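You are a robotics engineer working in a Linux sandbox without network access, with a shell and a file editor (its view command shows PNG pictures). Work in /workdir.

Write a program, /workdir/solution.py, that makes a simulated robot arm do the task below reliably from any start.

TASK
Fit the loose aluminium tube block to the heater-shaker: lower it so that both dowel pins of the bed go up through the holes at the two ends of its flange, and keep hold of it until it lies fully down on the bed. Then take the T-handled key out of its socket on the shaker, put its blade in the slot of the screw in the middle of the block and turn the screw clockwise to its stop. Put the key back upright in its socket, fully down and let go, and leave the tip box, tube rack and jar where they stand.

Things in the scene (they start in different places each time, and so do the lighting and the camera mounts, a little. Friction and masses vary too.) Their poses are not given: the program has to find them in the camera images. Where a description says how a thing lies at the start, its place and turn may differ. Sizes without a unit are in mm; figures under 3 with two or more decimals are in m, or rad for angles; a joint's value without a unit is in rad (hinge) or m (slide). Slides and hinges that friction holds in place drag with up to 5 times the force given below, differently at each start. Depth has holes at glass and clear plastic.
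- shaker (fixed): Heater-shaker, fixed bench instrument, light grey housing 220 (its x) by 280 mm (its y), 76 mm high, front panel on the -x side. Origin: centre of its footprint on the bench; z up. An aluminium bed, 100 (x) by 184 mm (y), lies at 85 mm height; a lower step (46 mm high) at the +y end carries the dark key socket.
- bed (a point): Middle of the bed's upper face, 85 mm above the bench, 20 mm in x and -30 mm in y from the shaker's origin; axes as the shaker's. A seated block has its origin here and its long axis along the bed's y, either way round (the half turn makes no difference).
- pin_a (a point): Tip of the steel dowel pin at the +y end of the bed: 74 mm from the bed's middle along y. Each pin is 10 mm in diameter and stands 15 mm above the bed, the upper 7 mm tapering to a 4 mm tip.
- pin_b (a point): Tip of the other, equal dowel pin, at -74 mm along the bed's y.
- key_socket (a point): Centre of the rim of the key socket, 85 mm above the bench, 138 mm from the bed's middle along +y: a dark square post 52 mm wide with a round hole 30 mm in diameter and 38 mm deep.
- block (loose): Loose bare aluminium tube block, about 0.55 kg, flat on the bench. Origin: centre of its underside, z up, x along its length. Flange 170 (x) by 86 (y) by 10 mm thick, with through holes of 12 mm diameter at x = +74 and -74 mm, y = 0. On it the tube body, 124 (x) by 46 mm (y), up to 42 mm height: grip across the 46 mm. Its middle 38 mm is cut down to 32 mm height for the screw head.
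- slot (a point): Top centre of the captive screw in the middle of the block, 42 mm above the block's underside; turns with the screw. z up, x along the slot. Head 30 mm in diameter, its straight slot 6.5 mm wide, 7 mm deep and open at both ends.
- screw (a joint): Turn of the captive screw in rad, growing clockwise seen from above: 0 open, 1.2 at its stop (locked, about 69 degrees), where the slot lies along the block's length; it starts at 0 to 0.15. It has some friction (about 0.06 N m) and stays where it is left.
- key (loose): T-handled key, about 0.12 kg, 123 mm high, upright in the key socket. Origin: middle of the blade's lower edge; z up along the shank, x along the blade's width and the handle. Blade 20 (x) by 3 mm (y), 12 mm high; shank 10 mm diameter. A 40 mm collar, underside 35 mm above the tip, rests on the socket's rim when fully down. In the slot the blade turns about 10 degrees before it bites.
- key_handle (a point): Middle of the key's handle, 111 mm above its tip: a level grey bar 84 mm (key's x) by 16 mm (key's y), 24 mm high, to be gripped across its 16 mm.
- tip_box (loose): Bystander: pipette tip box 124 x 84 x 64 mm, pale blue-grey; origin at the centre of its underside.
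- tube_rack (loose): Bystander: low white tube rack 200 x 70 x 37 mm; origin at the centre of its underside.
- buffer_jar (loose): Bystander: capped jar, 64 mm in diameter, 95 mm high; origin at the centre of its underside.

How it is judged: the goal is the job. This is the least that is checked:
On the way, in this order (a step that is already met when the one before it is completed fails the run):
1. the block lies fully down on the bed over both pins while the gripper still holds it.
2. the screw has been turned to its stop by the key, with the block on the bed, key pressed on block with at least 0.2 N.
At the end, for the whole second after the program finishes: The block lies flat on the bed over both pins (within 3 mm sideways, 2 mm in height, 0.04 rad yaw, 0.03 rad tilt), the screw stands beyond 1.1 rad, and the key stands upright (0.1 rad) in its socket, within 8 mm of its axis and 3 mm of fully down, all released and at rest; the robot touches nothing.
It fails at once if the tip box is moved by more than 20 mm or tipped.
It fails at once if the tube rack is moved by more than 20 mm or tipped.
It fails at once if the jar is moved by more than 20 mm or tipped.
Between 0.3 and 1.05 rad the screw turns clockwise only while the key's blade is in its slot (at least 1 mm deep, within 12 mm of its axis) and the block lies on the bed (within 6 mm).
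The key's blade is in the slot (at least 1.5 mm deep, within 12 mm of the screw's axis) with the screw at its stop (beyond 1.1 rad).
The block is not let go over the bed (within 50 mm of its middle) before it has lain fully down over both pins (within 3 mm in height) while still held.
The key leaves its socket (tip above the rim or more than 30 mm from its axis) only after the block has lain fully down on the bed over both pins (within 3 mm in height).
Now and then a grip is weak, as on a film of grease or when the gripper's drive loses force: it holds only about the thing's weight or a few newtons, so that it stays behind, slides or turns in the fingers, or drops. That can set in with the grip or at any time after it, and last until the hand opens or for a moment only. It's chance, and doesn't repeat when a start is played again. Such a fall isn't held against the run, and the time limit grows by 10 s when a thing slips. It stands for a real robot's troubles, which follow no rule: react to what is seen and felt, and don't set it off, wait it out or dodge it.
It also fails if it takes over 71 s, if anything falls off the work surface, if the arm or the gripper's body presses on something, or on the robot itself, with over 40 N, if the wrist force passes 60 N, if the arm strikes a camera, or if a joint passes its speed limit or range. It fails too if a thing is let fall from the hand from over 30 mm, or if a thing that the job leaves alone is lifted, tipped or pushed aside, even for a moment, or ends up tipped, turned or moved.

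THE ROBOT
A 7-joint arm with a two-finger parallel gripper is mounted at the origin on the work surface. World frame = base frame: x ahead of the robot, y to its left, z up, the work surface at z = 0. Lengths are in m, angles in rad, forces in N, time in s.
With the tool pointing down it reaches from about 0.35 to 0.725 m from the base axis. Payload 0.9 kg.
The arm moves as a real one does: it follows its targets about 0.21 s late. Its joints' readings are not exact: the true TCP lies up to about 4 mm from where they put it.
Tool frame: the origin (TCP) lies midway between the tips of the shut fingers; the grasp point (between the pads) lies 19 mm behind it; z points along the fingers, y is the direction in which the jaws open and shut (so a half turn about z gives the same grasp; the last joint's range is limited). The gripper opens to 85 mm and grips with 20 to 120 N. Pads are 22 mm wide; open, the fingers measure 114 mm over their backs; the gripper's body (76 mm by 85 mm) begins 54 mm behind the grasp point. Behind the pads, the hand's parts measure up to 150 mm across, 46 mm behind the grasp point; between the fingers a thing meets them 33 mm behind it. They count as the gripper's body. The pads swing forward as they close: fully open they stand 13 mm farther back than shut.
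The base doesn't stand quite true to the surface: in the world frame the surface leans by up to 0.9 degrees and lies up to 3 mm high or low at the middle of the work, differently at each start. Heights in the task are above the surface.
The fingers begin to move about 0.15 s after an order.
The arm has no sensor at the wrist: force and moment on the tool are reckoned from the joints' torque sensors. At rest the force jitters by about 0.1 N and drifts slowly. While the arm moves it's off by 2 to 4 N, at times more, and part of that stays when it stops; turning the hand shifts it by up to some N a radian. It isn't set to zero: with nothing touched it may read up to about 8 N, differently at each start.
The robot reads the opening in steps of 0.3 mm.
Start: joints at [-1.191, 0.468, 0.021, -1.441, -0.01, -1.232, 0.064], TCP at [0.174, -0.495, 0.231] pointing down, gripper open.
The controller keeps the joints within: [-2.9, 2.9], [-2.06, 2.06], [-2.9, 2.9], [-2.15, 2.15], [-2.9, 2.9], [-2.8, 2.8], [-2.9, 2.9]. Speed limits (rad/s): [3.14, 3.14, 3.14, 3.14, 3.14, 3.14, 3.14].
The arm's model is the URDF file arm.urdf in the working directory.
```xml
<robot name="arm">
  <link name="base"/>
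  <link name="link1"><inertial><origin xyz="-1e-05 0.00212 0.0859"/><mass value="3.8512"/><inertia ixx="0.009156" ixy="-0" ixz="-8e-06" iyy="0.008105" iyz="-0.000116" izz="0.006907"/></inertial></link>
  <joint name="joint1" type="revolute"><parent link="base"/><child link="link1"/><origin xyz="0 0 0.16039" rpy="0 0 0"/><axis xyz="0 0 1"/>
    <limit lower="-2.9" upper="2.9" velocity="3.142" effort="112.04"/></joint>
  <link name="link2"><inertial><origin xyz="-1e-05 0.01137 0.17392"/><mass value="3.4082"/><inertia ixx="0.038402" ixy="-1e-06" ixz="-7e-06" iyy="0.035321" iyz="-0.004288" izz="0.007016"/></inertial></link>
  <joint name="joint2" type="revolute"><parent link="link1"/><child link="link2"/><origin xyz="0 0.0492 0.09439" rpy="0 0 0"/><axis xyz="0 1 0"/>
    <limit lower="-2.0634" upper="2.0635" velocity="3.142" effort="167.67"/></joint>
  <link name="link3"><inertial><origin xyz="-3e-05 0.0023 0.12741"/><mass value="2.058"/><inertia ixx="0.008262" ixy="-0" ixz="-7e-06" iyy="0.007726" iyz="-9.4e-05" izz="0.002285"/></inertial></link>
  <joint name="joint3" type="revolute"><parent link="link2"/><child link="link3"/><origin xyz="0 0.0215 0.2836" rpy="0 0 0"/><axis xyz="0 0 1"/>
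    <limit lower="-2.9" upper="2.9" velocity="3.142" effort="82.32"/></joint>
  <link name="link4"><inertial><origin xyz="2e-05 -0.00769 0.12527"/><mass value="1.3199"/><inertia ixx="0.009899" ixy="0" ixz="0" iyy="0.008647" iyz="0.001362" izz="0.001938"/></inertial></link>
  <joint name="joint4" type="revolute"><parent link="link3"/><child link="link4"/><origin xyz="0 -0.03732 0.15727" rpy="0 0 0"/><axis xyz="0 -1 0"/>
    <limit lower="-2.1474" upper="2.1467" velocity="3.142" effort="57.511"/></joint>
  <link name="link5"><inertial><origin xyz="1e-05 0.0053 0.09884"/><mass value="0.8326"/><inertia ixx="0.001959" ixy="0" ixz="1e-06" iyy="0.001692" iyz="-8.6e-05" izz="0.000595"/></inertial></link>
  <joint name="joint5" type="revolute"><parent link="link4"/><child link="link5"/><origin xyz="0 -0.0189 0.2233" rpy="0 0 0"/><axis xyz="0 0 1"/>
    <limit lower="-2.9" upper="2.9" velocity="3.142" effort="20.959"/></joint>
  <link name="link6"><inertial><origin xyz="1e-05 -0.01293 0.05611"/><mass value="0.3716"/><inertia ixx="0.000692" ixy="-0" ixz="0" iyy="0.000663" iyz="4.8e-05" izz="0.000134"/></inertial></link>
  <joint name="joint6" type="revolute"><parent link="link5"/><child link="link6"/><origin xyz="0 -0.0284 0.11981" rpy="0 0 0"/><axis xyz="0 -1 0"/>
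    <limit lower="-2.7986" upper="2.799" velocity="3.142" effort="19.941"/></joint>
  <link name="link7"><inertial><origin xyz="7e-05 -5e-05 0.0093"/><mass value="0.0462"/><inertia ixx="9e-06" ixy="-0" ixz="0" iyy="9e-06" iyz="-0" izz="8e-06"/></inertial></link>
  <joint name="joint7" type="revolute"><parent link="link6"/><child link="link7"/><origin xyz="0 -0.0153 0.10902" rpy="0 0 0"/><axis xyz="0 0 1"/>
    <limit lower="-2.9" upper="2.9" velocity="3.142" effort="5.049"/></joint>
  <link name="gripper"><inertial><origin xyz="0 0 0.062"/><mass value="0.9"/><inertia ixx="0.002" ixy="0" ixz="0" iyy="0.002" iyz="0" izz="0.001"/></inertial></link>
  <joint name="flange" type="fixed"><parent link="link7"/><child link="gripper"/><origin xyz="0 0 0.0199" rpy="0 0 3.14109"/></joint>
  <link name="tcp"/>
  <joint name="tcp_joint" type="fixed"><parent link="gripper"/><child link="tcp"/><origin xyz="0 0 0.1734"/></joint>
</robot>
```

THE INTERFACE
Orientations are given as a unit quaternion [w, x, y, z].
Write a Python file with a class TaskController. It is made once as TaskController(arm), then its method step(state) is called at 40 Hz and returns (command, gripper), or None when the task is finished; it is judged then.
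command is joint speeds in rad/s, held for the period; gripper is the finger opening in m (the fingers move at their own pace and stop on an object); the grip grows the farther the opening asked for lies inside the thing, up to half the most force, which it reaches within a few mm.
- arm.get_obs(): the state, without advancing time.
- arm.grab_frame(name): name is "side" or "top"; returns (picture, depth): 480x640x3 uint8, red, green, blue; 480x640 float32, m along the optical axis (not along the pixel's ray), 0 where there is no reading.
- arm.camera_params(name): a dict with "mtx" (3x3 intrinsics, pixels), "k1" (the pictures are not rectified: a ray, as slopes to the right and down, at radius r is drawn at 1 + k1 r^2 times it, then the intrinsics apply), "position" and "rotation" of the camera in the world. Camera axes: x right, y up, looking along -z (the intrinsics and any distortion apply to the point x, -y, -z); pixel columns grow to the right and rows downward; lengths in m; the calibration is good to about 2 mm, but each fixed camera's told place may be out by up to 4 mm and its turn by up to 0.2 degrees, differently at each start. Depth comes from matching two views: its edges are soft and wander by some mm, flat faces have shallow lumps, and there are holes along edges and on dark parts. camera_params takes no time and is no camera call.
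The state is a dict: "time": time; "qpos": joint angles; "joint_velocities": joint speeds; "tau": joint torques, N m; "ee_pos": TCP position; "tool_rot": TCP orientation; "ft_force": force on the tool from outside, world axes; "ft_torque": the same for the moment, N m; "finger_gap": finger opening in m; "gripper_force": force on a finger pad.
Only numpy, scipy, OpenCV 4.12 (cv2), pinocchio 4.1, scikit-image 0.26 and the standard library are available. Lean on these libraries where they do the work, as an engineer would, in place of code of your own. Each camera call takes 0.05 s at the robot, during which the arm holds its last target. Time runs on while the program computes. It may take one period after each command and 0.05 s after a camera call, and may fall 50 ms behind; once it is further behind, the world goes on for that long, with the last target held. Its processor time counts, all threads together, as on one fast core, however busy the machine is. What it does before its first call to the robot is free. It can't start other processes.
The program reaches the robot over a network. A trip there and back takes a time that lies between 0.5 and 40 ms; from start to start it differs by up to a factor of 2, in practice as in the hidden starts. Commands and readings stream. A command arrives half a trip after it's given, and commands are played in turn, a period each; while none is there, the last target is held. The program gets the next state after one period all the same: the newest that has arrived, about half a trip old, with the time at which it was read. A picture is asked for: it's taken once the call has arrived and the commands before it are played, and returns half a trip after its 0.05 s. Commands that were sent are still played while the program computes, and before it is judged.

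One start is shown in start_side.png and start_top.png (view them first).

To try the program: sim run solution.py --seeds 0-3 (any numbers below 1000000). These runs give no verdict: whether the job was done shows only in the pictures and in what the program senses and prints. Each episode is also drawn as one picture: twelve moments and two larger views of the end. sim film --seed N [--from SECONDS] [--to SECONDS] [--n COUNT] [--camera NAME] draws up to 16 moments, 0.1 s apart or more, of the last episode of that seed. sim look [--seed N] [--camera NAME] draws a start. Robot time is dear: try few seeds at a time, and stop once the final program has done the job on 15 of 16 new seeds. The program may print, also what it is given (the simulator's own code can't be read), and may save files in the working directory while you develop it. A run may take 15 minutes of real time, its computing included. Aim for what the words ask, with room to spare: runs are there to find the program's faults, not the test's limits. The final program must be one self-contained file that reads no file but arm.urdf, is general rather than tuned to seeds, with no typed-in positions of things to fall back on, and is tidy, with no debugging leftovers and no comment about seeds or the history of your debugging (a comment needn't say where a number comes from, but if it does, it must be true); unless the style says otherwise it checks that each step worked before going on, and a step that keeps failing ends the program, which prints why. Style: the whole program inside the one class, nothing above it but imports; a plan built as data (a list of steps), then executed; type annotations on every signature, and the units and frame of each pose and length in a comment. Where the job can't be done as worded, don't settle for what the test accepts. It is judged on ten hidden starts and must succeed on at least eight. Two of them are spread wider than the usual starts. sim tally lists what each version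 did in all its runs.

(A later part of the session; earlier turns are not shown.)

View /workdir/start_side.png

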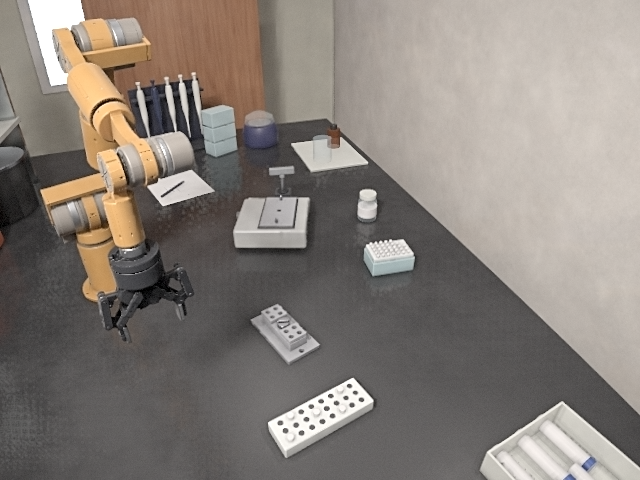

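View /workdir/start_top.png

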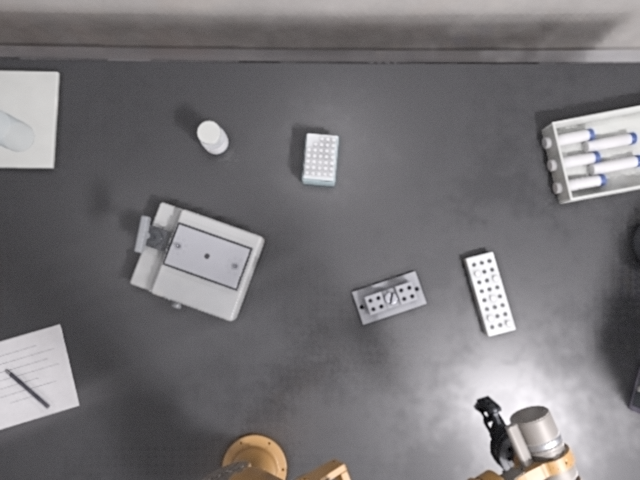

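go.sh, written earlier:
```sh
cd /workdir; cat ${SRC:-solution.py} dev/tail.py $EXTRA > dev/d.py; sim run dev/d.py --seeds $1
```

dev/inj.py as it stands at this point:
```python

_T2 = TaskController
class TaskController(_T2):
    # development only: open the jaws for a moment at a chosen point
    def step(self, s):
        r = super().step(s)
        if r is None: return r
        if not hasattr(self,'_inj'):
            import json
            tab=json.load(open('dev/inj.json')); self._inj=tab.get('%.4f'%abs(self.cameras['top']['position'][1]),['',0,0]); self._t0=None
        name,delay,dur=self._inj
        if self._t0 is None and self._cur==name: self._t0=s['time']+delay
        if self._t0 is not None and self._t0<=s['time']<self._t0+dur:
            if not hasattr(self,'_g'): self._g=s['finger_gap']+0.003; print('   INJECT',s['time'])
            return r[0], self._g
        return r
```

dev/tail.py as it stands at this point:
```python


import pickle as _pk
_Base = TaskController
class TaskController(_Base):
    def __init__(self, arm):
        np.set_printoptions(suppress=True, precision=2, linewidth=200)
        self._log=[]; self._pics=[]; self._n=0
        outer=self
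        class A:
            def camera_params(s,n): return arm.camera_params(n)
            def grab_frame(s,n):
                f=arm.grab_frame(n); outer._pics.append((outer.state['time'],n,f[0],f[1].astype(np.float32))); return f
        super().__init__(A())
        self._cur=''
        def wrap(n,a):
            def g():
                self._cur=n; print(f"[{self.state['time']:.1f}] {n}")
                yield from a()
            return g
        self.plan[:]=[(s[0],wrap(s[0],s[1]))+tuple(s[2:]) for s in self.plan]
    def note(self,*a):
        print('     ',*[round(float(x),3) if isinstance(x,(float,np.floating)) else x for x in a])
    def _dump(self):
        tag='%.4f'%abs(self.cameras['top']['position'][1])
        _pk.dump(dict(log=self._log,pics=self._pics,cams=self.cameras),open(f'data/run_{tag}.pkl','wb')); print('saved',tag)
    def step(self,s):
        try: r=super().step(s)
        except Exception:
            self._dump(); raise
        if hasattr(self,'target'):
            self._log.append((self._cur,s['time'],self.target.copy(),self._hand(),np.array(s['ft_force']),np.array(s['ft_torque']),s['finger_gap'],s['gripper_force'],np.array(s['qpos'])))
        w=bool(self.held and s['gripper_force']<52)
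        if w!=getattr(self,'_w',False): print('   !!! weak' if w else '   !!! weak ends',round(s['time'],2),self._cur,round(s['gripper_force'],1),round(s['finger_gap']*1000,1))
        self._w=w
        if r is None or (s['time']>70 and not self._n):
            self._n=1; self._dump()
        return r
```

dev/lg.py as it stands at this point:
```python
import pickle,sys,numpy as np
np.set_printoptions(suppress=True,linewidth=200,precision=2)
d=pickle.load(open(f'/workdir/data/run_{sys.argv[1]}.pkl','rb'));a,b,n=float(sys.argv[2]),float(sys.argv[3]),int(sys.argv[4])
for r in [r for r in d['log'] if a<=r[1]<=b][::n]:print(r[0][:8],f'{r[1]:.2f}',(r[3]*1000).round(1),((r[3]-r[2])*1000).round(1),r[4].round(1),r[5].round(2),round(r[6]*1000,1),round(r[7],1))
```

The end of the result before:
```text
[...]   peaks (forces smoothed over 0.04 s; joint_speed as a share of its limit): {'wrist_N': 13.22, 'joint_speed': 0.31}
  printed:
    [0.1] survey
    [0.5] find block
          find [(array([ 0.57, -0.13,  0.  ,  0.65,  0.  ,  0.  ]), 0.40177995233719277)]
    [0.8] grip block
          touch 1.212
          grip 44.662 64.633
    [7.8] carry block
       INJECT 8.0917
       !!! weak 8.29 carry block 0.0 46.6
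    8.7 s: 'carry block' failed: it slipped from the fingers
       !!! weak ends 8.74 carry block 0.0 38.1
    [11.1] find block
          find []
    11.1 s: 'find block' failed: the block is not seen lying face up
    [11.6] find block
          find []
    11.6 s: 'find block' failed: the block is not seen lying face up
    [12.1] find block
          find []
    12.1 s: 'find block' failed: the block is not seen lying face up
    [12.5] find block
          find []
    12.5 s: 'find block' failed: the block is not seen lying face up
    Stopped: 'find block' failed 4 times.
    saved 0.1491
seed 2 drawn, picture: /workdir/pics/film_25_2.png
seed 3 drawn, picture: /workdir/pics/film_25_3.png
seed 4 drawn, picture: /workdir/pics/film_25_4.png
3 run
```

```bash
cd /workdir; cat > dev/pv2.py <<'E'
import pickle,sys,cv2,numpy as np
ims=[]
for a in sys.argv[1:]:
    tag,t=a.split('@')
    d=pickle.load(open(f'/workdir/data/run_{tag}.pkl','rb'));P=[p for p in d['pics'] if p[1]=='top'];p=min(P,key=lambda p:abs(p[0]-float(t)))
    D=p[3];h=cv2.applyColorMap(np.clip((np.median(D)+.015-D)/.2*255,0,255).astype(np.uint8),cv2.COLORMAP_TURBO);h[D==0]=0
    ims.append(np.vstack([cv2.resize(x[150:340,70:370],None,fx=2.4,fy=2.4,interpolation=cv2.INTER_CUBIC) for x in (p[2][...,::-1],h)]))
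cv2.imwrite('/workdir/dev/a.png',np.hstack(ims))
E
python dev/pv2.py 0.1491@11.1; python dev/lg.py 0.1350 9.2 11 3;  python dev/lg.py 0.1350 43.5 45.2 3
```

View /workdir/dev/a.png

View /workdir/pics/film_25_4.png

```text
sight bl 9.21 [544.3 119.4 128.1 638.9   0.8  -1.5] [ 0.1 -0.7  0.9 -0.6  0.8 -1.5] [ -1.4  -0.8 -10.8] [ 0.33  0.08 -0.13] 44.7 62.1
sight bl 9.28 [544.4 119.7 127.9 639.2   0.8  -1.4] [ 0.2 -0.3  0.8 -0.4  0.8 -1.4] [ -0.7  -1.  -11. ] [ 0.35  0.13 -0.1 ] 44.7 62.1
sight bl 9.36 [544.5 120.  127.9 639.5   0.7  -1.4] [ 0.3 -0.   0.7 -0.1  0.7 -1.4] [ -0.9  -0.4 -10.2] [ 0.27  0.09 -0.08] 44.7 62.1
sight bl 9.43 [544.7 120.1 128.  639.8   0.7  -1.6] [ 0.5  0.1  0.8  0.2  0.7 -1.6] [-1.4 -0.7 -2.8] [ 0.27  0.08 -0.13] 47.3 0.0
sight bl 9.51 [545.6 120.4 128.6 640.3   0.7  -3.6] [ 1.4  0.4  1.4  0.7  0.7 -3.6] [-1.8 -1.4 -3.5] [ 0.28  0.06 -0.17] 47.6 0.0
sight bl 9.58 [545.8 120.5 128.7 640.4   0.9  -4.1] [ 1.6  0.5  1.6  0.9  0.9 -4.1] [-2.3 -1.5 -3. ] [ 0.26  0.03 -0.22] 47.6 0.0
sight bl 9.79 [545.8 120.6 128.7 640.6   0.9  -4.1] [  1.6   0.6   1.6 -23.1   0.9  -4.1] [-2.3 -1.2 -2.7] [ 0.23  0.02 -0.2 ] 47.6 0.0
sight bl 9.87 [545.8 120.6 128.7 640.9   0.9  -4.1] [  1.6   0.6   1.6 -89.3   0.9  -4.1] [-2.4 -1.2 -2.8] [ 0.24  0.02 -0.22] 47.6 0.0
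sight bl 9.94 [545.8 120.7 128.7 656.1   0.9  -4.1] [   1.6    0.6    1.6 -173.9    0.9   -4.1] [-2.2 -0.9 -4.7] [ 0.33  0.09 -0.18] 47.3 0.0
sight bl 10.02 [545.6 121.2 128.8 692.9   1.8  -3.8] [   1.5    1.2    0.2 -176.1    1.8   -3.8] [-5.5  8.   4.1] [ 1.61  0.78 -0.18] 36.8 3.4
sight bl 10.09 [545.5 121.5 129.  749.6   1.5  -3.5] [   1.3    1.4   -5.7 -119.4    1.5   -3.5] [-2.   0.7 13.8] [ 0.5   0.79 -0.21] 26.4 67.2
sight bl 10.17 [545.8 121.3 129.4 796.9   1.2  -3.6] [  1.6   1.3 -13.1 -72.2   1.2  -3.6] [-0.7  1.5  3.7] [ 0.61  0.21 -0.31] 25.8 68.8
sight bl 10.24 [544.9 121.  129.9 828.9   0.2  -0. ] [  0.7   1.  -18.7 -40.1   0.2  -0. ] [-0.  -1.5 -9.9] [ 0.4  -0.03 -0.2 ] 25.4 68.5
sight bl 10.32 [542.  120.2 132.  847.3  -2.1   8.6] [ -2.2   0.2 -18.  -21.7  -2.1   8.6] [  0.3  -1.5 -12.5] [ 0.02  0.11 -0.09] 25.4 68.4
sight bl 10.39 [542.3 120.4 137.7 858.4  -1.6   7.3] [ -1.9   0.4 -12.3 -10.6  -1.6   7.3] [-2.1 -0.1 -9.2] [ 0.07  0.03 -0.12] 25.4 68.4
sight bl 10.47 [543.5 120.8 143.4 864.3  -0.4   3.1] [ 1.   4.3 -6.6 -0.4 -0.4  3.1] [ -2.1   0.1 -11.4] [ 0.39  0.14 -0.14] 25.4 68.4
sight bl 10.54 [544.1 121.1 146.9 867.4   0.4   0.1] [ 6.5 14.3 -3.1 15.   0.4  0.1] [-0.9 -0.1 -9.9] [ 0.29  0.07 -0.09] 25.4 68.4
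sight bl 10.62 [544.1 120.2 149.1 868.    1.   -2. ] [13.9 28.5 -0.9 34.6  1.  -2. ] [  0.3   1.5 -10.9] [ 0.41  0.07 -0.03] 25.4 68.4
sight bl 10.69 [542.  115.1 150.5 862.7   1.1  -2.3] [21.4 42.8  0.5 53.6  1.1 -2.3] [ 1.8  2.8 -9.9] [0.44 0.11 0.1 ] 25.4 68.3
sight bl 10.77 [537.3 105.1 150.6 850.8   0.8  -2.1] [27.7 55.3  0.6 70.1  0.8 -2.1] [ 0.1  2.4 -9.3] [0.28 0.02 0.02] 25.4 68.3
sight bl 10.84 [530.2  90.6 150.6 833.5   0.2  -0.9] [32.9 65.6  0.6 83.9  0.2 -0.9] [ -0.9   0.1 -10.5] [ 0.43  0.1  -0.11] 25.4 68.3
sight bl 10.92 [522.   72.5 150.9 811.6  -0.2  -1. ] [37.5 73.4  0.9 94.7 -0.2 -1. ] [  0.2   0.8 -10.8] [ 0.45  0.14 -0.02] 25.4 68.3
sight bl 10.99 [512.1  51.2 151.1 785.7  -0.6  -1.1] [ 40.5  78.2   1.1 101.7  -0.6  -1.1] [ -0.2  -0.7 -10.9] [ 0.45  0.12 -0.11] 25.4 68.3
turn scr 43.52 [  545.6   119.4   210.8 -1870.7     0.8    -4. ] [  1.2   0.    1.6 167.6   0.8  -4. ] [-0.3 -3.8  6.3] [-0.58 -0.19  0.39] 15.0 63.6
turn scr 43.59 [  545.6   119.4   210.8 -1925.8     0.8    -4. ] [  1.2   0.    1.6 140.1   0.8  -4. ] [-0.3 -2.2  5.9] [-0.71 -0.2   0.25] 15.0 63.6
turn scr 43.67 [  545.6   119.4   210.8 -1973.6     0.8    -4. ] [  1.2   0.    1.6 114.8   0.8  -4. ] [-0.9 -3.3  4.6] [-0.74 -0.29  0.35] 15.0 63.6
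turn scr 43.74 [  545.6   119.4   210.8 -2013.      0.8    -4. ] [ 1.2  0.   1.6 98.   0.8 -4. ] [ 0.2 -3.8  7.4] [-0.65 -0.04  0.33] 15.0 63.6
turn scr 43.82 [  545.6   119.4   210.8 -2045.5     0.8    -4. ] [ 1.2 -0.   1.6 87.9  0.8 -4. ] [ 0.  -3.5  7. ] [-0.7  -0.07  0.32] 15.0 63.6
turn scr 43.89 [  545.5   119.3   210.8 -2073.8     0.7    -4. ] [ 1.2 -0.   1.6 82.2  0.7 -4. ] [ 0.4 -4.   5.2] [-0.65 -0.08  0.33] 15.0 63.6
turn scr 43.97 [  545.5   119.3   210.8 -2099.4     0.7    -4. ] [ 1.2 -0.1  1.6 79.1  0.7 -4. ] [-1.2 -4.4  4. ] [-0.65 -0.19  0.42] 15.0 63.6
turn scr 44.04 [  545.6   119.3   210.8 -2123.5     0.7    -4. ] [ 1.2 -0.1  1.6 77.4  0.7 -4. ] [-1.  -3.9  4.3] [-0.69 -0.16  0.37] 15.0 63.6
turn scr 44.12 [  545.5   119.3   210.8 -2146.2     0.7    -4. ] [ 1.2 -0.1  1.6 77.3  0.7 -4. ] [-1.2 -3.9  4.3] [-0.66 -0.18  0.51] 15.0 63.7
turn scr 44.19 [  545.6   119.3   210.8 -2168.6     0.7    -4. ] [ 1.2 -0.1  1.6 77.4  0.7 -4. ] [-0.1 -3.8  4.4] [-0.59 -0.14  0.56] 15.0 63.8
turn scr 44.27 [  545.6   119.3   210.8 -2190.6     0.7    -4. ] [ 1.2 -0.1  1.6 77.8  0.7 -4. ] [-0.5 -3.4  5.3] [-0.58 -0.11  0.66] 15.0 64.0
turn scr 44.34 [  545.6   119.4   210.8 -2213.2     0.8    -4. ] [ 1.2 -0.   1.6 77.8  0.8 -4. ] [-0.9 -2.6  5.3] [-0.42 -0.14  0.67] 15.0 64.1
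turn scr 44.42 [  545.6   119.4   210.8 -2234.8     0.8    -4. ] [ 1.2 -0.   1.6 78.6  0.8 -4. ] [-2.9 -2.8  5.6] [-0.38 -0.21  0.96] 15.0 64.5
turn scr 44.49 [  545.6   119.4   210.8 -2256.7     0.8    -4. ] [ 1.2 -0.   1.6 79.3  0.8 -4. ] [-2.4 -4.   6.6] [-0.29 -0.11  1.1 ] 15.0 64.9
turn scr 44.57 [  545.6   119.4   210.8 -2278.8     0.8    -4. ] [ 1.2  0.   1.6 79.7  0.8 -4. ] [-2.3 -1.1  5.7] [-0.29 -0.14  1.04] 15.0 65.3
turn scr 44.64 [  545.6   119.4   210.8 -2300.7     0.9    -4.1] [ 1.2  0.   1.6 80.3  0.9 -4.1] [-1.4  0.2  6.1] [-0.22 -0.12  1.04] 15.0 66.0
turn scr 44.72 [  545.5   119.4   210.8 -2322.5     0.9    -4. ] [ 1.1  0.1  1.6 70.6  0.9 -4. ] [-1.6 -0.9  6.3] [-0.08  0.08  1.2 ] 15.0 67.0
turn scr 44.79 [  545.5   119.4   210.8 -2343.9     0.9    -4. ] [ 1.1  0.1  1.6 11.5  0.9 -4. ] [-2.3 -0.9  7.1] [-0.05  0.1   1.35] 15.0 68.2
turn scr 44.87 [  545.5   119.4   210.8 -2356.6     0.9    -4. ] [  1.1   0.1   1.6 -72.6   0.9  -4. ] [-3.8  0.2  6.6] [-0.11  0.05  1.4 ] 15.0 68.6
turn scr 44.94 [  545.5   119.4   210.8 -2350.7     0.9    -4. ] [   1.1    0.1    1.6 -158.4    0.9   -4. ] [-3.2 -1.4  6.1] [-0.06  0.05  1.29] 15.0 67.2
turn scr 45.02 [  545.5   119.4   210.8 -2317.6     0.9    -4. ] [   1.1    0.1    1.6 -223.7    0.9   -4. ] [-2.6 -0.4  7. ] [0.03 0.14 0.89] 15.0 64.9
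turn scr 45.09 [  545.5   119.4   210.8 -2260.9     1.     -3.9] [   1.1    0.1    1.6 -258.6    1.    -3.9] [-1.5 -0.7  5. ] [-0.02  0.07  0.57] 15.0 64.0
turn scr 45.17 [  545.5   119.4   210.8 -2187.6     0.9    -3.9] [   1.1    0.     1.6 -256.7    0.9   -3.9] [-1.6 -1.1  5.5] [-0.13  0.13  0.31] 15.0 63.7
```

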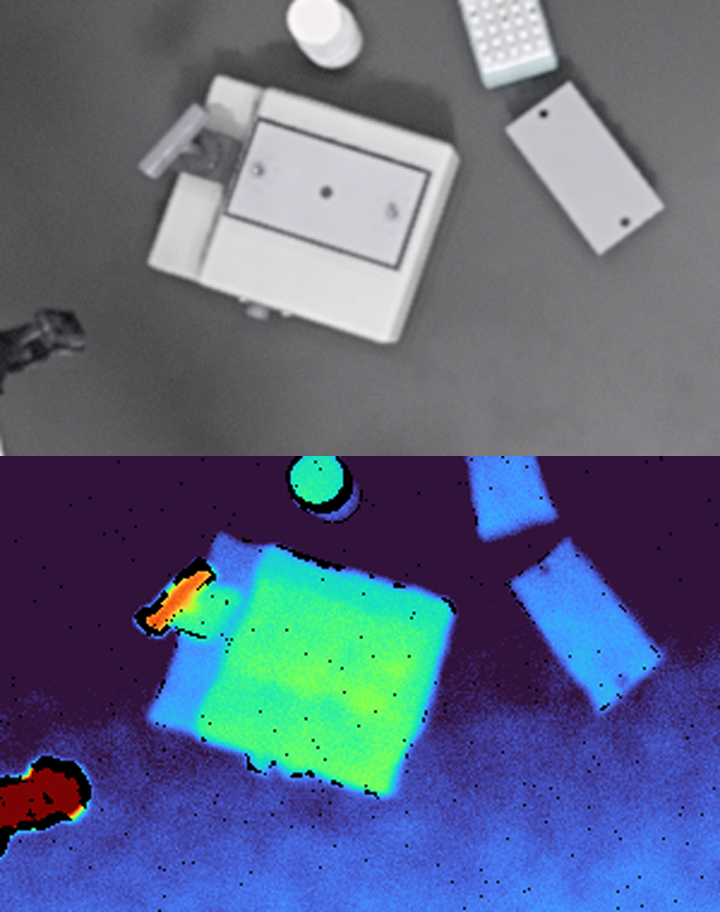

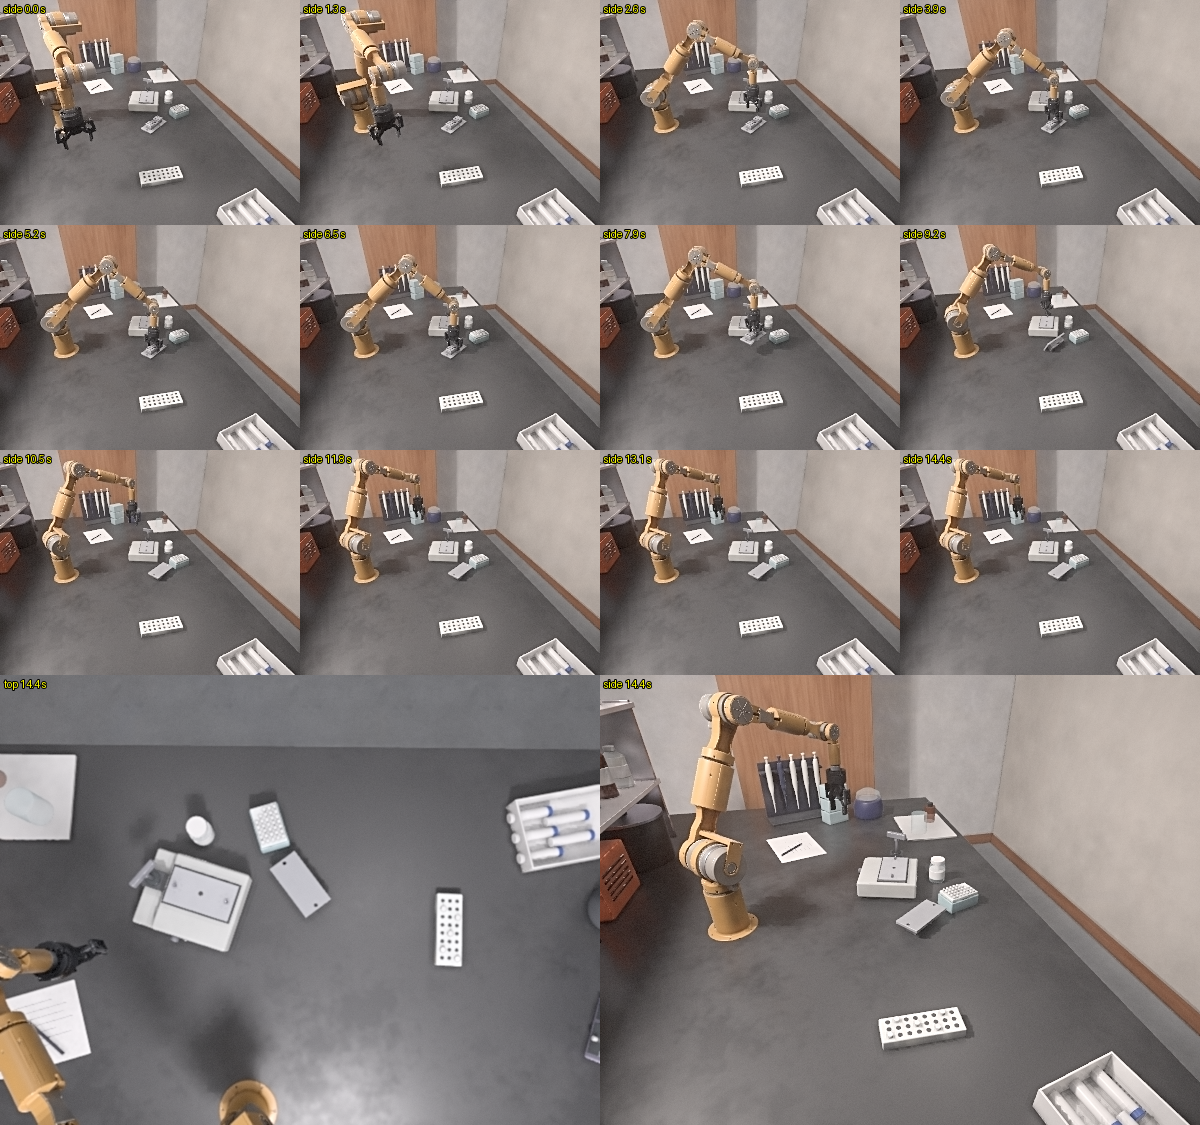

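```bash
cd /workdir; cat > dev/inj.py <<'E'

_T2 = TaskController
class TaskController(_T2):
    # development only: lose the thing at a chosen point
    def step(self, s):
        if not hasattr(self,'_inj'):
            import json
            tab=json.load(open('dev/inj.json')); self._inj=tab.get('%.4f'%abs(self.cameras['top']['position'][1]),['',0,0]); self._t0=None; self._on=0
        name,delay,dur=self._inj
        if self._t0 is None and self._cur==name: self._t0=s['time']+delay
        if self._on==0 and self._t0 is not None and s['time']>=self._t0:
            self._on=1; self._g=s['finger_gap']+0.003; print('   INJECT',s['time'])
        if self._on==1 and (self.opening>0 or (dur and s['time']>self._t0+dur)): self._on=2
        if self._on==1 and not dur and s['time']>self._t0+0.4: s=dict(s,finger_gap=0.0)
        r = super().step(s)
        if r is None: return r
        return (r[0], self._g) if self._on==1 else r
E
sed -i "s/np.array(s\['qpos'\])))/np.array(s['qpos']),s['tau'][6]))/" dev/tail.py; sed -i 's/round(r\[7\],1))/round(r[7],1),round(r[9],2))/' dev/lg.py
echo '{"0.1350":["sight block",0.5,0],"0.1442":["insert blade",0.4,0],"0.1491":["insert blade",1.3,0],"0.1435":["return key",0.0,0]}' > dev/inj.json
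EXTRA=dev/inj.py sh dev/go.sh 2-5 | grep -v -E "^ +(held|bed|key|block|slot|seen|grip|touch) "; python dev/pv2.py 0.1350@12 0.1442@99 0.1491@99 0.1435@99; python dev/lg.py 0.1435 25.5 30.3 4
```

View /workdir/dev/a.png

```text
seed 2: stopped at 81.00 s: out of time (81.0 s, 0.57 s of it while the program computed)
  peaks (forces smoothed over 0.04 s; joint_speed as a share of its limit): {'wrist_N': 45.7, 'joint_speed': 0.54}
  printed:
    [0.1] survey
    [0.5] find block
          find [(array([ 0.42, -0.13,  0.  ,  0.55,  0.  ,  0.  ]), 0.4533291394111686)]
    [0.7] grip block
       !!! weak 6.87 grip block 27.1 45.3
       !!! weak ends 7.07 grip block 56.8 44.3
    7.6 s: 'grip block' failed: the grip is weak
    [14.7] find block
          find [(array([ 0.42, -0.13,  0.  ,  0.55,  0.  ,  0.  ]), 0.47773410122455834)]
    [14.9] grip block
    [21.7] carry block
    [22.8] sight block
       INJECT 23.3667
       !!! weak 23.68 sight block 0.0 47.6
    23.8 s: 'sight block' failed: it slipped from the fingers
       !!! weak ends 23.78 sight block 0.0 0.0
    [26.1] find block
          find [(array([0.54, 0.12, 0.09, 0.63, 0.  , 0.02]), 0.46679149003163845)]
    [26.4] grip block
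    [33.0] carry block
    [33.4] sight block
          calib [ 1.39 -1.57] [-1.24  2.86]
    [35.4] seat block
          seat True 8.929 [ 0.37 -2.11  8.93 -2.75 -4.22 -2.29]
          seat True 16.019 [ 1.28  0.68 16.02  0.16  0.94 -4.82]
          seat True 15.681 [ 1.62 -0.05 15.68  0.71  1.38 -6.09]
    43.7 s: 'seat block' failed: the block does not go down over the pins
    [51.8] find block
          find [(array([ 0.42, -0.13,  0.  ,  0.54,  0.  ,  0.  ]), 0.48053180441378013)]
    [52.0] grip block
    [58.9] carry block
    [60.0] sight block
          calib [0.13 0.19] [-2.23  0.33]
    [62.1] seat block
          seat True 0.521 [ 0.14 -0.18  0.52 -0.04 -0.26 -1.73]
    [65.5] release block
    [68.2] find key
    [68.5] grip key
    saved 0.1350
    [73.1] insert blade
          blade 0 True 7.001 [ 0.33 -0.61 -7.   -0.48  0.55 -2.74]
    [76.6] turn screw
          turn 3.137 -0.172 -0.245
    [80.3] return key
seed 3: ran (24.88 s, 0.33 s of it while the program computed)
  peaks (forces smoothed over 0.04 s; joint_speed as a share of its limit): {'wrist_N': 25.24, 'joint_speed': 0.59}
  printed:
    [0.1] survey
    [0.5] find block
          find [(array([ 0.57, -0.34,  0.  ,  1.25,  0.  ,  0.  ]), 0.42464578551993515)]
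    [0.8] grip block
    [7.5] carry block
    [8.9] sight block
          calib [-2.26 -4.78] [-2.12 -0.05]
    [11.1] seat block
          seat True 2.387 [ 0.1   0.33  2.39  0.36  0.31 -1.61]
    [14.2] release block
    [17.0] find key
    [17.3] grip key
    [21.0] insert blade
       INJECT 21.45
       !!! weak 21.65 insert blade 4.8 16.6
    21.9 s: 'insert blade' failed: it slipped from the fingers
       !!! weak ends 21.85 insert blade 0.1 0.0
    [23.2] check key
    23.2 s: 'check key' failed: the key is not seen in its socket
    Stopped: could not recover from 'check key': the key is not seen in its socket
    saved 0.1442
seed 4: ran (26.74 s, 0.28 s of it while the program computed)
  peaks (forces smoothed over 0.04 s; joint_speed as a share of its limit): {'wrist_N': 27.22, 'joint_speed': 0.54}
  printed:
    [0.1] survey
    [0.5] find block
          find [(array([ 0.57, -0.13,  0.  ,  0.65,  0.  ,  0.  ]), 0.398492894794055)]
    [0.8] grip block
    [7.8] carry block
    [8.8] sight block
          calib [-5.81 -0.92] [4.83 0.39]
    [11.1] seat block
          seat True 1.329 [-0.82 -0.48  1.33  0.57 -0.52  0.57]
    [14.6] release block
    [17.4] find key
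    [17.7] grip key
    [22.1] insert blade
       INJECT 23.4083
       !!! weak 23.61 insert blade 0.2 17.3
    23.8 s: 'insert blade' failed: it slipped from the fingers
       !!! weak ends 23.81 insert blade 0.0 0.0
    [25.1] check key
    25.1 s: 'check key' failed: the key is not seen in its socket
    Stopped: could not recover from 'check key': the key is not seen in its socket
    saved 0.1491
seed 5: ran (48.1 s, 0.4 s of it while the program computed)
  peaks (forces smoothed over 0.04 s; joint_speed as a share of its limit): {'wrist_N': 22.93, 'joint_speed': 0.54}
  printed:
    [0.1] survey
    [0.5] find block
          find [(array([ 0.51, -0.3 ,  0.  ,  2.47,  0.  ,  0.  ]), 0.41659234262698225)]
    [0.8] grip block
       !!! weak 6.86 grip block 37.6 45.3
       !!! weak ends 7.06 grip block 69.3 44.3
    7.6 s: 'grip block' failed: the grip is weak
    [15.4] find block
          find [(array([ 0.52, -0.3 ,  0.  ,  2.46,  0.  ,  0.  ]), 0.4149211598957599)]
    [15.7] grip block
       !!! weak 22.58 grip block 50.5 45.0
       !!! weak ends 22.61 grip block 67.5 44.3
    [23.2] carry block
    [24.6] sight block
          calib [-1.84 -1.17] [4.63 1.05]
    [26.9] seat block
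          seat True 2.839 [-0.46 -0.72  2.84 -0.41 -0.24 -0.25]
    [30.2] release block
    [32.9] find key
    [33.3] grip key
    [37.8] insert blade
          blade 0 True 7.052 [ 0.35 -0.36 -7.05 -0.61  0.72 -2.56]
    [41.3] turn screw
          turn 3.212 -0.09 -0.164
    [44.7] return key
       INJECT 44.7083
       !!! weak 44.91 return key 0.0 17.3
    45.1 s: 'return key' failed: it slipped from the fingers
       !!! weak ends 45.13 return key 0.0 0.0
    [46.5] check key
    46.5 s: 'check key' failed: the key is not seen in its socket
    Stopped: could not recover from 'check key': the key is not seen in its socket
    saved 0.1435
seed 2 drawn, picture: /workdir/pics/film_29_2.png
seed 3 drawn, picture: /workdir/pics/film_29_3.png
seed 4 drawn, picture: /workdir/pics/film_29_4.png
seed 5 drawn, picture: /workdir/pics/film_29_5.png
4 run
sight bl 25.54 [583.6 163.  128.  566.8   0.1  -1.5] [  0.5  -0.1   0.7 -11.2   0.1  -1.5] [ 0.  -6.2 -7.7] [-2.03 -0.25  1.18] 44.3 67.6 0.99
sight bl 25.64 [583.6 163.  127.9 568.4   0.1  -1.5] [  0.5  -0.1   0.7 -89.3   0.1  -1.5] [ 0.2 -6.2 -7.3] [-1.99 -0.15  1.18] 44.3 67.6 0.97
sight bl 25.74 [583.6 163.1 127.9 589.8   0.2  -1.5] [   0.5   -0.     0.7 -206.8    0.2   -1.5] [-0.9 -6.2 -7.2] [-2.    0.13  1.26] 44.3 67.6 1.04
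sight bl 25.84 [583.6 163.1 127.9 652.9   0.2  -1.5] [   0.5   -0.     0.7 -320.     0.2   -1.5] [-0.5 -5.1 -6. ] [-1.56  0.3   1.04] 44.3 67.6 0.77
sight bl 25.94 [583.6 163.1 127.9 763.1   0.2  -1.5] [   0.5   -0.     0.7 -402.5    0.2   -1.5] [ 1.2 -6.  -5.4] [-1.82 -0.21  1.14] 44.3 67.6 0.86
sight bl 26.04 [583.6 163.1 127.9 911.5   0.2  -1.5] [   0.5   -0.     0.7 -441.1    0.2   -1.5] [-0.7 -5.3 -6.4] [-1.66  0.16  1.1 ] 44.3 67.6 0.8
sight bl 26.14 [ 583.6  163.1  127.9 1082.7    0.2   -1.5] [   0.5   -0.     0.7 -430.3    0.2   -1.5] [-0.3 -5.8 -6.1] [-1.86  0.06  1.22] 44.3 67.6 0.92
sight bl 26.24 [ 583.6  163.1  127.9 1257.7    0.2   -1.5] [   0.5   -0.     0.7 -367.3    0.2   -1.5] [ 2.3 -5.  -8.7] [-1.53 -1.14  1.17] 44.3 67.6 0.9
sight bl 26.34 [ 583.6  163.1  127.9 1415.8    0.2   -1.5] [   0.5   -0.     0.7 -251.2    0.2   -1.5] [ 3.2 -5.  -6.5] [-1.62 -1.    1.24] 44.3 67.6 1.0
sight bl 26.44 [ 583.6  163.1  127.9 1536.3    0.2   -1.5] [   0.5   -0.     0.7 -130.7    0.2   -1.5] [ 1.  -6.4 -8.7] [-1.83 -0.65  1.24] 44.3 67.6 1.03
sight bl 26.54 [ 583.6  163.1  127.9 1606.5    0.2   -1.5] [  0.5  -0.    0.7 -60.5   0.2  -1.5] [ 1.6 -5.4 -6.7] [-1.7  -0.49  1.09] 44.3 67.6 0.88
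sight bl 26.64 [ 583.6  163.1  127.9 1640.7    0.2   -1.5] [  0.5  -0.    0.7 -26.4   0.2  -1.5] [ 0.7 -5.2 -7.5] [-1.55 -0.35  0.94] 44.3 67.6 0.73
sight bl 26.74 [ 583.6  163.1  127.9 1655.9    0.2   -1.5] [  0.5  -0.    0.7 -11.1   0.2  -1.5] [ 0.7 -5.5 -6.7] [-1.73 -0.24  0.97] 44.3 67.6 0.78
sight bl 26.84 [ 583.6  163.1  127.9 1662.5    0.2   -1.5] [ 0.5 -0.   0.7 -4.6  0.2 -1.5] [ 0.1 -5.  -6.7] [-1.58 -0.05  0.81] 44.3 67.6 0.61
seat blo 27.10 [ 581.7  161.9  127.9 1666.5    0.2   -1.5] [ 0.2  0.5  0.7 34.5  0.2 -1.5] [ 0.6 -4.9 -6.8] [-1.52 -0.27  0.87] 44.3 67.6 0.68
seat blo 27.20 [ 581.7  161.9  127.9 1661.8    0.2   -1.5] [ -0.5   1.6   0.7 108.8   0.2  -1.5] [ 0.7 -5.6 -6.8] [-1.76 -0.28  1.01] 44.3 67.6 1.23
seat blo 27.30 [ 581.9  162.   128.  1631.5    0.2   -1.5] [ -1.1   2.9   0.7 162.4   0.2  -1.5] [-0.7 -6.1 -6.4] [-1.98  0.21  0.94] 44.3 67.6 1.17
seat blo 27.40 [ 582.2  162.   127.9 1576.4    0.2   -1.5] [ -1.3   3.7   0.7 156.9   0.2  -1.5] [-0.7 -6.4 -7.2] [-1.94  0.13  1.  ] 44.3 67.6 1.23
seat blo 27.50 [ 582.5  162.1  127.9 1513.6    0.2   -1.5] [-1.   3.7  0.6 96.7  0.2 -1.5] [ 1.1 -6.9 -6.4] [-2.24 -0.28  1.37] 44.3 67.6 1.59
seat blo 27.60 [ 582.9  161.6  127.9 1467.3    0.2   -1.5] [-0.6  3.3  0.6 50.3  0.2 -1.5] [ 0.7 -6.3 -7.7] [-1.87 -0.43  1.2 ] 44.3 67.6 1.41
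seat blo 27.70 [ 583.1  161.1  127.9 1441.9    0.2   -1.5] [-0.3  2.7  0.6 24.9  0.2 -1.5] [ 0.8 -6.1 -7.2] [-1.86 -0.39  1.2 ] 44.3 67.6 1.41
seat blo 27.80 [ 583.4  160.2  127.9 1428.8    0.2   -1.4] [-0.1  1.8  0.6 11.9  0.2 -1.4] [ 1.1 -5.6 -7.8] [-1.66 -0.61  1.14] 44.3 67.6 1.35
seat blo 27.90 [ 583.6  159.3  127.9 1422.3    0.1   -1.5] [ 0.2  1.   0.7  5.4  0.1 -1.5] [ 0.4 -7.1 -7.9] [-2.12 -0.39  1.36] 44.3 67.6 1.56
seat blo 28.00 [ 583.8  158.8  127.9 1419.3    0.1   -1.5] [ 0.3  0.5  0.7  2.4  0.1 -1.5] [ 0.9 -6.1 -7.3] [-1.87 -0.41  1.21] 44.3 67.6 1.42
seat blo 28.10 [ 583.9  158.5  127.9 1417.9    0.1   -1.5] [ 0.8  0.4  1.1  1.   0.1 -1.5] [ 0.7 -6.3 -7.4] [-1.9  -0.35  1.21] 44.3 67.6 1.41
seat blo 28.20 [ 583.9  158.4  127.9 1417.3    0.1   -1.5] [ 0.8  0.3  2.9  0.4  0.1 -1.5] [ 0.2 -6.2 -8.1] [-1.83 -0.37  1.19] 44.3 67.6 1.38
seat blo 28.30 [ 583.9  158.3  127.9 1417.1    0.1   -1.5] [ 0.9  0.2  4.7  0.2  0.1 -1.5] [ 0.5 -6.1 -8. ] [-1.79 -0.48  1.19] 44.3 67.6 1.4
seat blo 28.40 [ 584.4  158.4  127.4 1417.     0.5   -2.5] [ 1.3  0.3  5.9  0.1  0.5 -2.5] [ 0.3 -6.1 -6.6] [-1.92 -0.08  1.15] 44.3 67.6 1.35
seat blo 28.50 [ 584.7  158.5  125.7 1416.9    1.    -3.6] [ 1.6  0.4  6.1 -0.1  1.  -3.6] [ 0.7 -6.1 -5.5] [-2.04 -0.02  1.21] 44.3 67.6 1.4
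seat blo 28.60 [ 584.   158.3  123.4 1416.7    0.6   -2.1] [ 1.   0.2  5.6 -0.2  0.6 -2.1] [-0.6 -4.6 -5.9] [-1.52  0.28  0.82] 44.3 67.6 0.99
seat blo 28.70 [ 583.8  158.2  121.4 1416.6    0.5   -1.7] [ 0.7  0.1  5.4 -0.3  0.5 -1.7] [-0.3 -5.1 -5.8] [-1.68  0.18  0.93] 44.3 67.6 1.11
seat blo 28.80 [ 583.7  158.1  119.5 1416.6    0.4   -1.6] [ 0.6  0.   5.3 -0.4  0.4 -1.6] [ 0.1 -6.2 -7.5] [-1.89 -0.26  1.19] 44.3 67.6 1.36
seat blo 28.90 [ 583.6  158.1  117.6 1416.5    0.4   -1.5] [ 0.6 -0.   5.2 -0.4  0.4 -1.5] [-0.7 -6.3 -7.3] [-1.9   0.05  1.11] 44.3 67.6 1.26
seat blo 29.00 [ 583.6  158.1  115.8 1416.5    0.3   -1.5] [ 0.5 -0.1  5.2 -0.5  0.3 -1.5] [-0.1 -5.7 -8. ] [-1.67 -0.26  1.05] 44.3 67.6 1.19
seat blo 29.10 [ 583.6  158.   114.  1416.4    0.3   -1.5] [ 0.5 -0.1  5.2 -0.5  0.3 -1.5] [ 0.3 -6.3 -7.6] [-1.91 -0.25  1.2 ] 44.3 67.6 1.32
seat blo 29.20 [ 583.6  158.   112.2 1416.3    0.3   -1.5] [ 0.5 -0.1  5.1 -0.6  0.3 -1.5] [ 1.1 -6.7 -6.7] [-2.06 -0.36  1.32] 44.3 67.6 1.43
seat blo 29.30 [ 583.6  158.   110.4 1416.3    0.2   -1.5] [ 0.5 -0.2  5.1 -0.6  0.2 -1.5] [ 1.4 -5.1 -6.1] [-1.64 -0.38  1.07] 44.3 67.6 1.15
seat blo 29.40 [ 583.4  157.9  108.6 1416.3    0.    -1. ] [ 0.4 -0.3  5.1 -0.6  0.  -1. ] [-0.6 -7.3 -6.2] [-2.13  0.04  1.35] 44.3 67.6 1.34
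seat blo 29.50 [ 583.1  157.7  106.7 1416.3   -0.3   -0. ] [ 0.  -0.4  5.1 -0.6 -0.3 -0. ] [-1.9 -7.1 -6.4] [-2.22  0.42  1.33] 44.3 67.7 1.23
seat blo 29.60 [ 582.9  157.6  104.7 1416.3   -0.5    0.4] [-0.1 -0.5  4.8 -0.7 -0.5  0.4] [-2.3 -7.3 -6.5] [-2.09  0.41  1.32] 44.3 67.7 1.17
seat blo 29.70 [ 582.9  157.6  102.9 1416.3   -0.5    0.5] [-0.1 -0.5  4.9 -0.7 -0.5  0.5] [-3.3 -7.6 -5. ] [-2.33  0.86  1.42] 44.3 67.7 1.19
seat blo 29.80 [ 583.   157.6  101.1 1416.5   -0.5    0.4] [-0.1 -0.6  4.9 -0.4 -0.5  0.4] [-4.9 -8.  -5.1] [-2.39  1.24  1.39] 44.3 67.7 1.17
seat blo 29.90 [ 583.   157.6  100.3 1416.6   -0.4    0.4] [-0.1 -0.5  5.8 -0.4 -0.4  0.4] [-10.1  -7.4   6.4] [-2.52  1.96  1.47] 44.3 69.0 1.25
seat blo 30.00 [ 583.   157.6  100.2 1416.5   -0.3   -0. ] [-0.1 -0.5  3.2 -0.4 -0.3 -0. ] [-13.8  -7.9  14.7] [-2.7   2.53  1.57] 44.3 69.9 1.34
seat blo 30.10 [ 583.   157.6  100.1 1416.5   -0.3   -0.2] [-0.1 -0.5  3.2 -0.4 -0.3 -0.2] [-15.9  -7.4  18.9] [-2.56  2.79  1.49] 44.3 70.5 1.25
release  30.20 [ 583.   157.6  100.1 1416.5   -0.2   -0.2] [-0.1 -0.5  3.2 -0.4 -0.2 -0.2] [-15.9  -7.4  18.8] [-2.56  2.77  1.49] 44.3 70.4 1.27
```

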